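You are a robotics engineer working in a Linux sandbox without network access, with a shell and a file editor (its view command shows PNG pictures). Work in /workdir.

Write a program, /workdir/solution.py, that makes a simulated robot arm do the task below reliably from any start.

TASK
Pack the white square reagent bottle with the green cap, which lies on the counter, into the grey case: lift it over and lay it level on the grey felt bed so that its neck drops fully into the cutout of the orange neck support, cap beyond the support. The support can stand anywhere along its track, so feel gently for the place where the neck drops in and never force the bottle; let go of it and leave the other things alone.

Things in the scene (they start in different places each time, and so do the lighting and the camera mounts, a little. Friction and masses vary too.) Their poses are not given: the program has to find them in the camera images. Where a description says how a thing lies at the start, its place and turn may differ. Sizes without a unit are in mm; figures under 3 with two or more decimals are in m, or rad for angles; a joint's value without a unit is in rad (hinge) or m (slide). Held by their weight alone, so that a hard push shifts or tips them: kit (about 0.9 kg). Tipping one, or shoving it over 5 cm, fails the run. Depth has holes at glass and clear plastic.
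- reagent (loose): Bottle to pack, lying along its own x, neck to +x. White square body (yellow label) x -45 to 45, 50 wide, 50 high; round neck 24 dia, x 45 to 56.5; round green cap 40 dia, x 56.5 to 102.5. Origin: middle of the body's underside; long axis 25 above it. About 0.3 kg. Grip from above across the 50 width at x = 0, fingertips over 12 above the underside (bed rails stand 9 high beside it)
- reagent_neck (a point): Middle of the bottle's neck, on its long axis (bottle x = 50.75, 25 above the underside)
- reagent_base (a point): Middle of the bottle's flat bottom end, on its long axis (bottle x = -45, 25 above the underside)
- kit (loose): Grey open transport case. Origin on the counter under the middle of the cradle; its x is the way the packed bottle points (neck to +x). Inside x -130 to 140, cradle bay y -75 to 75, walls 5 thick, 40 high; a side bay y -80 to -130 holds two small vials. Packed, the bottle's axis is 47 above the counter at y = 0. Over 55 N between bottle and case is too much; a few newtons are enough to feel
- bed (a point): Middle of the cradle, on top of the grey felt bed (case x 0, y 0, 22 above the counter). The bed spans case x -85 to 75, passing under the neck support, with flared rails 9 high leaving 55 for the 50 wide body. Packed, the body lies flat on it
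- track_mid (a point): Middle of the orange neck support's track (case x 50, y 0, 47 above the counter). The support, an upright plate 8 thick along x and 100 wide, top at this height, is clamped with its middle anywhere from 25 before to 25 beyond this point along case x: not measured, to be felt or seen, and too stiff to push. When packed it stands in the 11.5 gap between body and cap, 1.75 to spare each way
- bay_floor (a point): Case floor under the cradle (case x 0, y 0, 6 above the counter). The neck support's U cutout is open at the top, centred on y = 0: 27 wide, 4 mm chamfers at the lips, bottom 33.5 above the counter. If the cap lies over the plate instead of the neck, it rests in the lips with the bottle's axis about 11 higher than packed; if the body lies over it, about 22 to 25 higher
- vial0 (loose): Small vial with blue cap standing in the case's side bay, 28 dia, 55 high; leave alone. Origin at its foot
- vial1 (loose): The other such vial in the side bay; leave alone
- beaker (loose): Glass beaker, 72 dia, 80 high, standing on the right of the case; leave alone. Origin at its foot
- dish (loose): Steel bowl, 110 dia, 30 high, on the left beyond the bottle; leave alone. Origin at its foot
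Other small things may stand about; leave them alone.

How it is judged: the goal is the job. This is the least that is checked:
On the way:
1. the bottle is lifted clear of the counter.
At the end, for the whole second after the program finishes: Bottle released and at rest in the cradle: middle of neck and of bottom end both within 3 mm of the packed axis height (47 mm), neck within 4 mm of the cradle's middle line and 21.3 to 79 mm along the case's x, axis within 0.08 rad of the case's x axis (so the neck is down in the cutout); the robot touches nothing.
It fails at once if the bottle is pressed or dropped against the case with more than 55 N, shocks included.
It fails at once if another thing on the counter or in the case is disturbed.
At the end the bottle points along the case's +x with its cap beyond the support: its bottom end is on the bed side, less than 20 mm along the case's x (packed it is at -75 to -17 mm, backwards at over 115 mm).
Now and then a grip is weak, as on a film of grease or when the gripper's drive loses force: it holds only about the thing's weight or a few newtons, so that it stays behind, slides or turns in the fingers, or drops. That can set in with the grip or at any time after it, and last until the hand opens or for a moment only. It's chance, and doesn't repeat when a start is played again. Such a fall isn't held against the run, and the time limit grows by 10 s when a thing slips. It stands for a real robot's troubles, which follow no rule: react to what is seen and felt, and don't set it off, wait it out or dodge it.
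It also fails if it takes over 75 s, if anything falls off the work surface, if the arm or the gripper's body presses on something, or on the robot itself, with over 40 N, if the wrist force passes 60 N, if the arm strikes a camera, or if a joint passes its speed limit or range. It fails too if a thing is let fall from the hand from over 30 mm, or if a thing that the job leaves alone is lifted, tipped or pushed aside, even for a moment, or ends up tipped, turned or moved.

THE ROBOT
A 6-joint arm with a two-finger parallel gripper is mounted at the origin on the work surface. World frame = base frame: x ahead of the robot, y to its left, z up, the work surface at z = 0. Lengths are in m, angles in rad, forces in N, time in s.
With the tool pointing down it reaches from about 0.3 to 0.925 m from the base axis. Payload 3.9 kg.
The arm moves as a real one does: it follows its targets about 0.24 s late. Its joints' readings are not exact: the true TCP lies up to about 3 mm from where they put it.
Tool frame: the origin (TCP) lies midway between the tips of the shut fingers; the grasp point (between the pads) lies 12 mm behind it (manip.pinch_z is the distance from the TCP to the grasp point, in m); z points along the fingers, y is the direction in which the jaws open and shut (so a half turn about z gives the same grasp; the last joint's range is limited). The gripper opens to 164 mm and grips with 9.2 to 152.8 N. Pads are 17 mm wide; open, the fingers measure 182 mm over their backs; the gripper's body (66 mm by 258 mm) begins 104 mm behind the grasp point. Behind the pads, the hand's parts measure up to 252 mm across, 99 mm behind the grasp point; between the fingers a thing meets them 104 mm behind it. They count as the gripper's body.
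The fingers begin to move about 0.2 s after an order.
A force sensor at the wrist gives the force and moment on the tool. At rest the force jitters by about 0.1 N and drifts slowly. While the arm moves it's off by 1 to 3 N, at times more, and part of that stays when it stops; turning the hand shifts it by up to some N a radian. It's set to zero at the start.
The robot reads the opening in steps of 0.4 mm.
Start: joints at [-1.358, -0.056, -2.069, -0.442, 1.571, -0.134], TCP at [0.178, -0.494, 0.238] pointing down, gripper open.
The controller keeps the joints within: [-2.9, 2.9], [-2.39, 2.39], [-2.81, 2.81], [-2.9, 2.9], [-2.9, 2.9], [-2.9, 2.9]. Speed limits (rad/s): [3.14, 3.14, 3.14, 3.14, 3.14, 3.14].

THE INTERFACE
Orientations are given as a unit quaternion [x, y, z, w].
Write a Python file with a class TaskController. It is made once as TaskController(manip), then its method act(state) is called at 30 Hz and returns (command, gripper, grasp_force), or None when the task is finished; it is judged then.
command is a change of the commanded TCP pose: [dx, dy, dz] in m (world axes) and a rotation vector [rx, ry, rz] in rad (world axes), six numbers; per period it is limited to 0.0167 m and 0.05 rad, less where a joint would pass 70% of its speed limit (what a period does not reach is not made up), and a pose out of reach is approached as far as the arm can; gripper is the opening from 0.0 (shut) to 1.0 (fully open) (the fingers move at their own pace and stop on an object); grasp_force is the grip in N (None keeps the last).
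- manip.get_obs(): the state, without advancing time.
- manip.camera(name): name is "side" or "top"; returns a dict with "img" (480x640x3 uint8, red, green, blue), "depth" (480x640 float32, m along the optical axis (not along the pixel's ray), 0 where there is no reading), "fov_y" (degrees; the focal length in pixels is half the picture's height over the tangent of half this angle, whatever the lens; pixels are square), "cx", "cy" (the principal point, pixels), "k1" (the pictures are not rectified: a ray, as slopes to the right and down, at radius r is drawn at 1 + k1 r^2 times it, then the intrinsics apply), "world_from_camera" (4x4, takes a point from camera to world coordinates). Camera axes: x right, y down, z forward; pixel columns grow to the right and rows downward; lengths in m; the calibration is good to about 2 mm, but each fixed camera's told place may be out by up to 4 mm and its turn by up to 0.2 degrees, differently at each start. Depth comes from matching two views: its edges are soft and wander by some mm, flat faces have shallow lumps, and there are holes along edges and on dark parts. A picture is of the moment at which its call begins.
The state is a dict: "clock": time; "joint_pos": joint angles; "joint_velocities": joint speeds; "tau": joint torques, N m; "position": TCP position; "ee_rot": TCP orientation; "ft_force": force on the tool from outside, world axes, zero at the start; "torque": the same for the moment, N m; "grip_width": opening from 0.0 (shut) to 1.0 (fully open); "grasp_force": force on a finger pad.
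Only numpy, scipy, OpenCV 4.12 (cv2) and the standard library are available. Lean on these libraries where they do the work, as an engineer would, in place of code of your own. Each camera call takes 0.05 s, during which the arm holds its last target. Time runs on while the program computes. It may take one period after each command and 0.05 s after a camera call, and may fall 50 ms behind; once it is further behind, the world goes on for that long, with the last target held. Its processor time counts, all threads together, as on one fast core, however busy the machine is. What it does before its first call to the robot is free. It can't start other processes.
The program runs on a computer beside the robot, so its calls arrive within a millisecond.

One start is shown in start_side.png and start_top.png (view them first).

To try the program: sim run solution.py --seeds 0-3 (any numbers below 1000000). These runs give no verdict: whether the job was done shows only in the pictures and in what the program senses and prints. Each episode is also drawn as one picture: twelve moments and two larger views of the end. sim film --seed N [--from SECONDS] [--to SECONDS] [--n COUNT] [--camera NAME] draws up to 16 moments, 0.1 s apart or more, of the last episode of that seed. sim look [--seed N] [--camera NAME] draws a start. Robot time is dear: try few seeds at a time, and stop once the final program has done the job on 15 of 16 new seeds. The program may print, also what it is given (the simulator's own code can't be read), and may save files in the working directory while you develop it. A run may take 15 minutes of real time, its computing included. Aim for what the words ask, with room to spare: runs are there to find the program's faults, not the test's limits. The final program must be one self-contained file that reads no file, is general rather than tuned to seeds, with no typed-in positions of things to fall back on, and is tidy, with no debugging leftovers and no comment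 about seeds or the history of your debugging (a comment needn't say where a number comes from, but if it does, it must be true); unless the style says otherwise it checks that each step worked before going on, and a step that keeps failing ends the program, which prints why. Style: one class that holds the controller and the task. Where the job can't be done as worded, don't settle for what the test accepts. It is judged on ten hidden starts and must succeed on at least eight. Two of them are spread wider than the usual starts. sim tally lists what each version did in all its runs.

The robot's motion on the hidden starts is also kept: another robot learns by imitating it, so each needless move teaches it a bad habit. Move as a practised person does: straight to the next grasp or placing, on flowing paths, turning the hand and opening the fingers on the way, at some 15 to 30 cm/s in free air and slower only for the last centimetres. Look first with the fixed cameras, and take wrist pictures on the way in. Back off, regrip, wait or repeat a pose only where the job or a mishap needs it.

View /workdir/start_side.png

View /workdir/start_top.png

```bash
cd /workdir; ls -la; sim --help; sim run --help; sim look --help; nproc; python3 -c "import matplotlib; print(matplotlib.__version__)"
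```

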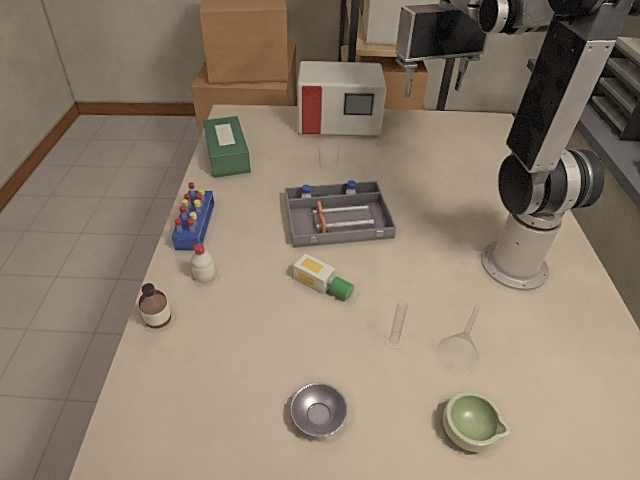

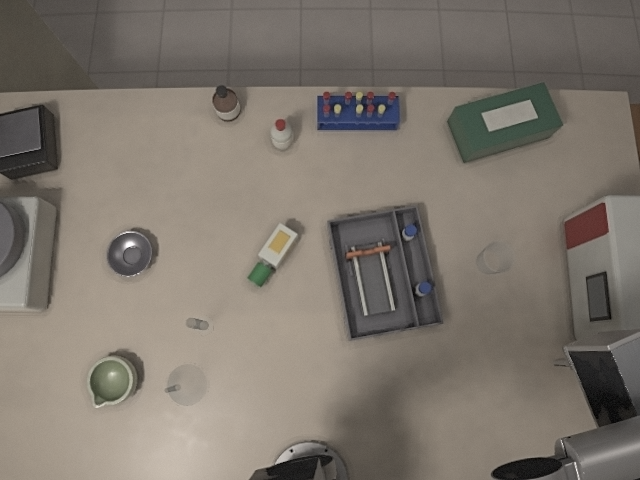

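```text
total 756
drwxr-xr-x  3 agent agent   4096 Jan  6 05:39 .
drwxr-xr-x 23 root  root    4096 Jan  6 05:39 ..
drwxr-xr-x  2 agent agent   4096 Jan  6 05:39 pics
-rw-r--r--  1 agent agent 399128 Jan  1  1970 start_side.png
-rw-r--r--  1 agent agent 359266 Jan  1  1970 start_top.png
usage: sim [-h] {run,look,film,tally} ...

positional arguments:
  {run,look,film,tally}

options:
  -h, --help            show this help message and exit
usage: sim run [-h] [--seeds SEEDS] [--film] program

positional arguments:
  program

options:
  -h, --help     show this help message and exit
  --seeds SEEDS
  --film
usage: sim look [-h] [--seed SEED] [--camera CAMERA]

options:
  -h, --help       show this help message and exit
  --seed SEED
  --camera CAMERA
4
Traceback (most recent call last):
  File "<string>", line 1, in <module>
    import matplotlib; print(matplotlib.__version__)
    ^^^^^^^^^^^^^^^^^
ModuleNotFoundError: No module named 'matplotlib'
```

```bash
cd /workdir; mkdir -p data; cat > grab.py <<'E'
import numpy as np, pickle, time, os
class TaskController:
    def __init__(s, manip):
        s.m=manip
    def act(s, st):
        d={n:[s.m.camera(n) for _ in range(2)] for n in('top','side')}
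        d['st']=st
        k=len(os.listdir('/workdir/data'))
        name='/workdir/data/%d.pkl'%time.time_ns()
        pickle.dump(d,open(name,'wb')); print(name, st, [a for a in dir(s.m) if a[0]!='_'], s.m.pinch_z)
        for n in('top','side'): print({k:v for k,v in d[n][0].items() if k not in('img','depth')})
        return None
E
time sim run grab.py --seeds 0-1; ls data pics
```

```text
seed 0: ran (1.5 s)
  peaks (forces smoothed over 0.04 s; joint_speed as a share of its limit): {'wrist_N': 0.05, 'joint_speed': 0.0}
  printed:
    /workdir/data/1799214006632405644.pkl {'clock': 0.0, 'joint_pos': array([-1.35822721, -0.0562446 , -2.0689086 , -0.44136321,  1.57079875,
           -0.13427171]), 'joint_velocities': array([ 0.00070794, -0.00096276, -0.00114134, -0.00055121, -0.00100465,
           -0.00010095]), 'tau': array([ 1.08276670e-02, -3.10480342e+01,  3.32612369e+01, -7.82065304e+00,
            6.11795232e-03,  5.70399043e-03]), 'position': array([ 0.17838816, -0.49363107,  0.23836844]), 'ee_rot': array([ 8.18513400e-01, -5.74487381e-01, -1.84377751e-04, -1.72130425e-04]), 'ft_force': array([0., 0., 0.]), 'torque': array([-5.19305724e-05, -7.30679744e-04,  4.41995776e-04]), 'grasp_force': 0.0, 'grip_width': 0.9994879921979763} ['MotionError', 'camera', 'get_obs', 'pinch_z'] 0.0115
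    {'fov_y': 50.67859176053205, 'cx': 315.79371025702636, 'cy': 243.03955081737408, 'k1': -0.08771309652923098, 'world_from_camera': array([[-0.02364019, -0.97650033,  0.21421544,  0.29902224],
           [-0.99971828,  0.02354601, -0.00299159, -0.01248098],
           [-0.00212263, -0.21422582, -0.97678186,  1.17449526],
           [ 0.        ,  0.        ,  0.        ,  1.        ]])}
    {'fov_y': 55.19849176498805, 'cx': 311.29139431216373, 'cy': 233.113237888023, 'k1': -0.07026492963513715, 'world_from_camera': array([[-0.99868454, -0.04434611,  0.02574141,  0.51658885],
           [-0.04931223,  0.69305228, -0.71919875,  0.80701747],
           [ 0.01405352, -0.71952204, -0.6943274 ,  0.85182137],
           [ 0.        ,  0.        ,  0.        ,  1.        ]])}
seed 1: ran (1.5 s)
  peaks (forces smoothed over 0.04 s; joint_speed as a share of its limit): {'wrist_N': 0.05, 'joint_speed': 0.0}
  printed:
    /workdir/data/1799214006590962134.pkl {'clock': 0.0, 'joint_pos': array([-1.35819393, -0.05621409, -2.06895502, -0.44139634,  1.57080815,
           -0.13418367]), 'joint_velocities': array([-1.48461024e-04, -3.59053417e-04, -9.58682051e-04, -8.73286011e-05,
            1.37845751e-03,  9.79639912e-04]), 'tau': array([ 1.38942938e-02, -3.10665781e+01,  3.32682360e+01, -7.81855292e+00,
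            2.17448001e-02,  1.32163874e-02]), 'position': array([ 0.17840482, -0.49361261,  0.23833469]), 'ee_rot': array([ 8.18497667e-01, -5.74509786e-01, -1.97273378e-04, -1.90433742e-04]), 'ft_force': array([0., 0., 0.]), 'torque': array([0.00846899, 0.00564567, 0.00319121]), 'grasp_force': 0.0, 'grip_width': 0.9994879921979763} ['MotionError', 'camera', 'get_obs', 'pinch_z'] 0.0115
    {'fov_y': 50.67859176053205, 'cx': 315.79371025702636, 'cy': 243.03955081737408, 'k1': -0.08771309652923098, 'world_from_camera': array([[-0.03996329, -0.97450712,  0.22076868,  0.2831009 ],
           [-0.99917488,  0.04057685, -0.001757  , -0.00298208],
           [-0.00724589, -0.22065674, -0.97532461,  1.19779499],
           [ 0.        ,  0.        ,  0.        ,  1.        ]])}
    {'fov_y': 55.19849176498805, 'cx': 311.29139431216373, 'cy': 233.113237888023, 'k1': -0.07026492963513715, 'world_from_camera': array([[-9.99733846e-01,  3.97031758e-04,  2.30668339e-02,
             5.15741395e-01],
           [-1.62022125e-02,  6.99693596e-01, -7.14259309e-01,
             8.21893169e-01],
           [-1.64232996e-02, -7.14442940e-01, -6.99500937e-01,
             8.67074854e-01],
           [ 0.00000000e+00,  0.00000000e+00,  0.00000000e+00,
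             1.00000000e+00]])}
2 run
data:
1799214006590962134.pkl
1799214006632405644.pkl

pics:

real	0m3.348s
user	0m0.023s
sys	0m0.004s
```

```bash
cd /workdir; rm data/*; for i in $(seq 0 15); do sim run grab.py --seeds $i >/dev/null; f=$(ls data/17*); mv $f data/s$i.pkl; done; ls data
cat > v.py <<'E'
import pickle,cv2,numpy as np
for cam in('top','side'):
    ims=[pickle.load(open(f'data/s{i}.pkl','rb'))[cam][0]['img'][:,:,::-1] for i in range(16)]
    ims=[im[100:420,140:540] for im in ims]
    cv2.imwrite(f'pics/all_{cam}.png',np.vstack([np.hstack(ims[r*4:r*4+4]) for r in range(4)]))
E
python3 v.py
```

View /workdir/pics/all_top.png

View /workdir/pics/all_side.png

```text
s0.pkl
s1.pkl
s10.pkl
s11.pkl
s12.pkl
s13.pkl
s14.pkl
s15.pkl
s2.pkl
s3.pkl
s4.pkl
s5.pkl
s6.pkl
s7.pkl
s8.pkl
s9.pkl
```

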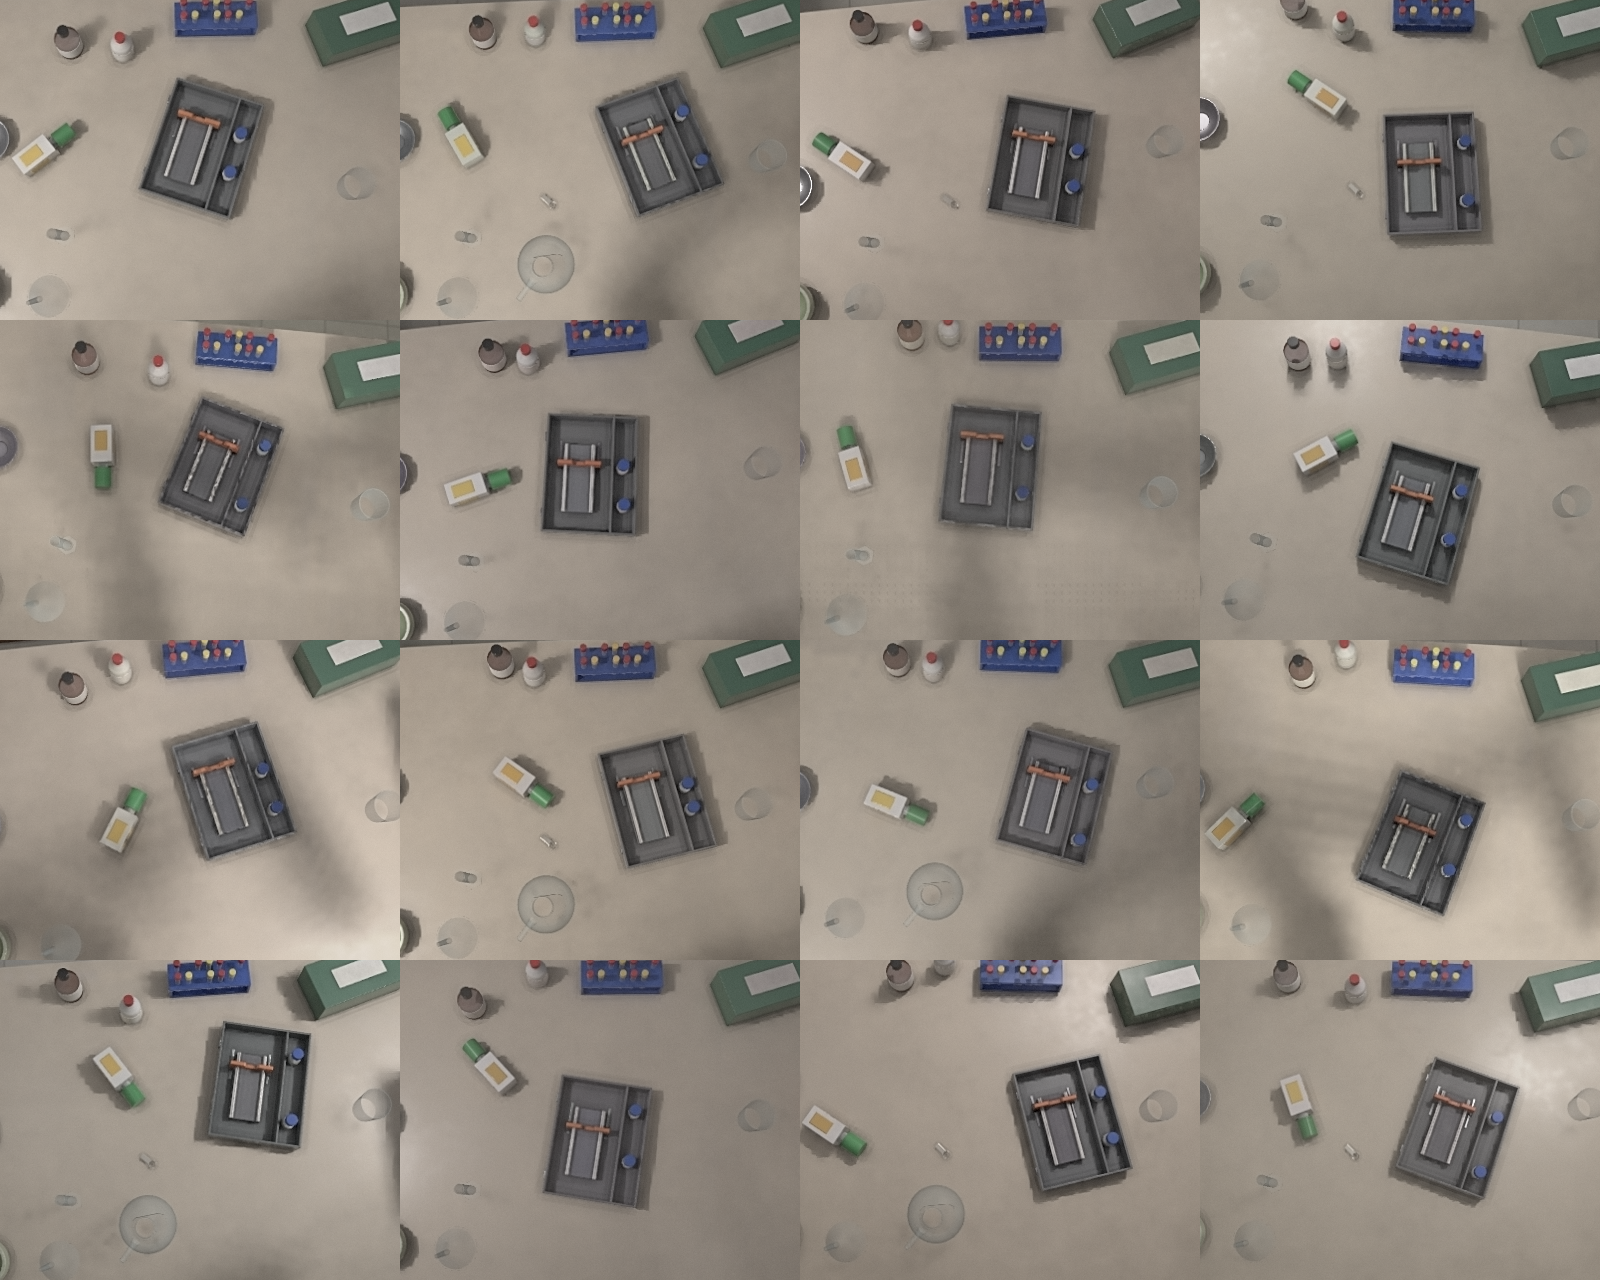

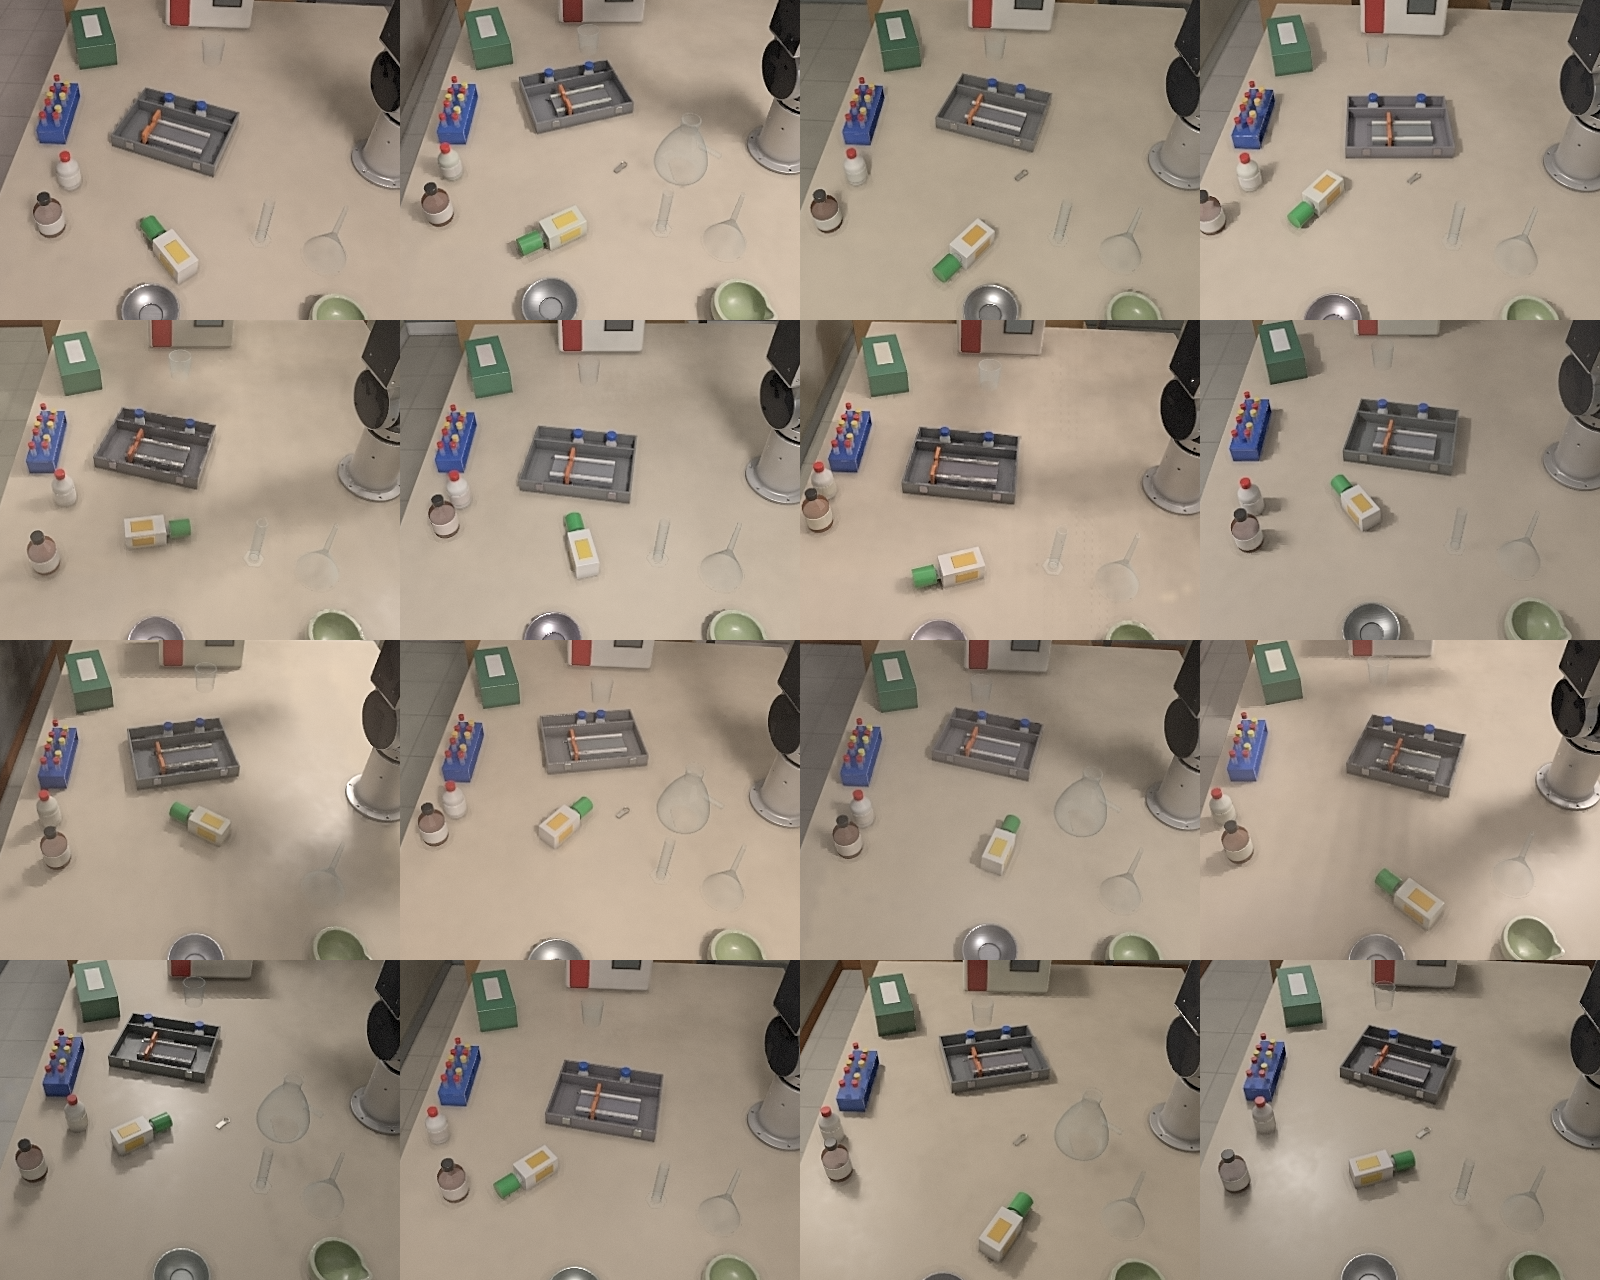

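```bash
cd /workdir; cat > common.py <<'E'
import pickle,cv2,numpy as np
def load(i): return pickle.load(open(f'data/s{i}.pkl','rb'))
def foc(c): return 240/np.tan(np.radians(c['fov_y'])/2)
def cloud(c):
    v,u=np.mgrid[:480,:640]; f=foc(c)
    xd=(u-c['cx'])/f; yd=(v-c['cy'])/f; x,y=xd,yd
    for _ in range(8):
        s=1+c['k1']*(x*x+y*y); x,y=xd/s,yd/s
    P=np.stack([x,y,np.ones_like(x)],-1)*c['depth'][...,None]
    T=c['world_from_camera']; return P@T[:3,:3].T+T[:3,3]
def proj(c,P):
    T=c['world_from_camera']; p=(P-T[:3,3])@T[:3,:3]; xy=p[...,:2]/p[...,2:]
    return xy*(1+c['k1']*(xy**2).sum(-1,keepdims=True))*foc(c)+[c['cx'],c['cy']]
E
cat > v.py <<'E'
from common import *
rows=[]
for i,cam,box in[(9,'top',(180,350,210,490)),(9,'side',(150,320,250,530)),(4,'top',(160,330,190,470))]:
    c=load(i)[cam][0];P=cloud(c);a,b,l,r=box
    h=cv2.applyColorMap(np.clip((P[...,2]+.01)/.08*255,0,255).astype('u1'),cv2.COLORMAP_TURBO);h[c['depth']==0]=0
    rows.append(np.hstack([cv2.resize(x[a:b,l:r],None,fx=3,fy=3,interpolation=cv2.INTER_CUBIC) for x in(c['img'][:,:,::-1],h)]))
cv2.imwrite('pics/z.png',np.vstack(rows))
for i in range(16):
  for cam in('top','side'):
    d=load(i)[cam];c=d[0];P=cloud(c)
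    m=(abs(P[...,2])<.012)&(P[...,0]>.25)&(P[...,0]<.8)&(abs(P[...,1])<.4)
    Q=P[m];A=np.c_[Q[:,:2]-[.5,0],np.ones(len(Q))];k=np.linalg.lstsq(A,Q[:,2],rcond=None)[0]
    print(i,cam,(k*1000).round(1),(Q[:,2]-A@k).std().round(4),np.std(d[0]['img'].astype(float)-d[1]['img']).round(1),np.std((d[0]['depth']-d[1]['depth'])[m&(d[1]['depth']>0)]).round(4))
E
python3 v.py
```

View /workdir/pics/z.png

```text
0 top [1.  0.2 4.3] 0.0028 2.1 0.0034
0 side [-2.5  0.9 -3.4] 0.0033 2.8 0.0034
1 top [-1.2  0.2 -0.7] 0.0033 2.2 0.0035
1 side [-1.8 -1.7 -0.1] 0.0026 2.6 0.0034
2 top [ 1.4 -1.1  5. ] 0.0028 2.1 0.0035
2 side [ 2.1  0.3 -0.2] 0.0027 2.6 0.0034
3 top [-1.1 -3.6 -0.3] 0.0033 2.1 0.0036
3 side [-0.7 -3.4  3.5] 0.0023 2.6 0.0033
4 top [ 1.6  0.5 -2. ] 0.0034 2.0 0.0036
4 side [-1.6  0.1 -2. ] 0.003 2.5 0.0034
5 top [-1.1  0.3 -0.1] 0.0032 2.1 0.0034
5 side [ 0.9  1.2 -1.2] 0.0029 2.5 0.0034
6 top [ 0.8 -1.4  2.9] 0.0029 2.1 0.0034
6 side [4.  0.3 0.8] 0.0026 2.6 0.0033
7 top [ 1.2 -1.6 -2.6] 0.0034 2.1 0.0035
7 side [-2.1 -0.   0.2] 0.0027 2.7 0.0033
8 top [-0.5 -2.9  1.6] 0.0031 2.2 0.0035
8 side [-2.6 -2.5  2.4] 0.0024 2.8 0.0033
9 top [-0.  -2.8 -1.8] 0.0034 2.1 0.0036
9 side [-2.   0.2 -4.8] 0.0033 2.5 0.0034
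10 top [-1.2  0.2 -0.1] 0.0033 2.2 0.0036
10 side [-2.4  0.7 -2.7] 0.0031 2.8 0.0035
11 top [-5.4 -2.   2.1] 0.0031 2.9 0.0035
11 side [-2.2  0.9  1.4] 0.0026 2.6 0.0034
12 top [ 3.5 -1.7 -3.2] 0.0033 2.1 0.0035
12 side [-0.1 -0.7  3.6] 0.0022 3.0 0.0033
13 top [3.7 2.2 3.7] 0.003 2.2 0.0035
13 side [-4.6  0.1  0.8] 0.0026 2.9 0.0034
14 top [-1.3 -2.6  3.3] 0.0029 2.2 0.0035
14 side [-0.1 -2.  -0.2] 0.0025 2.9 0.0033
15 top [-2.4 -0.9 -0.9] 0.0033 2.0 0.0036
15 side [-2.3 -1.3 -0.2] 0.0026 3.0 0.0034
```

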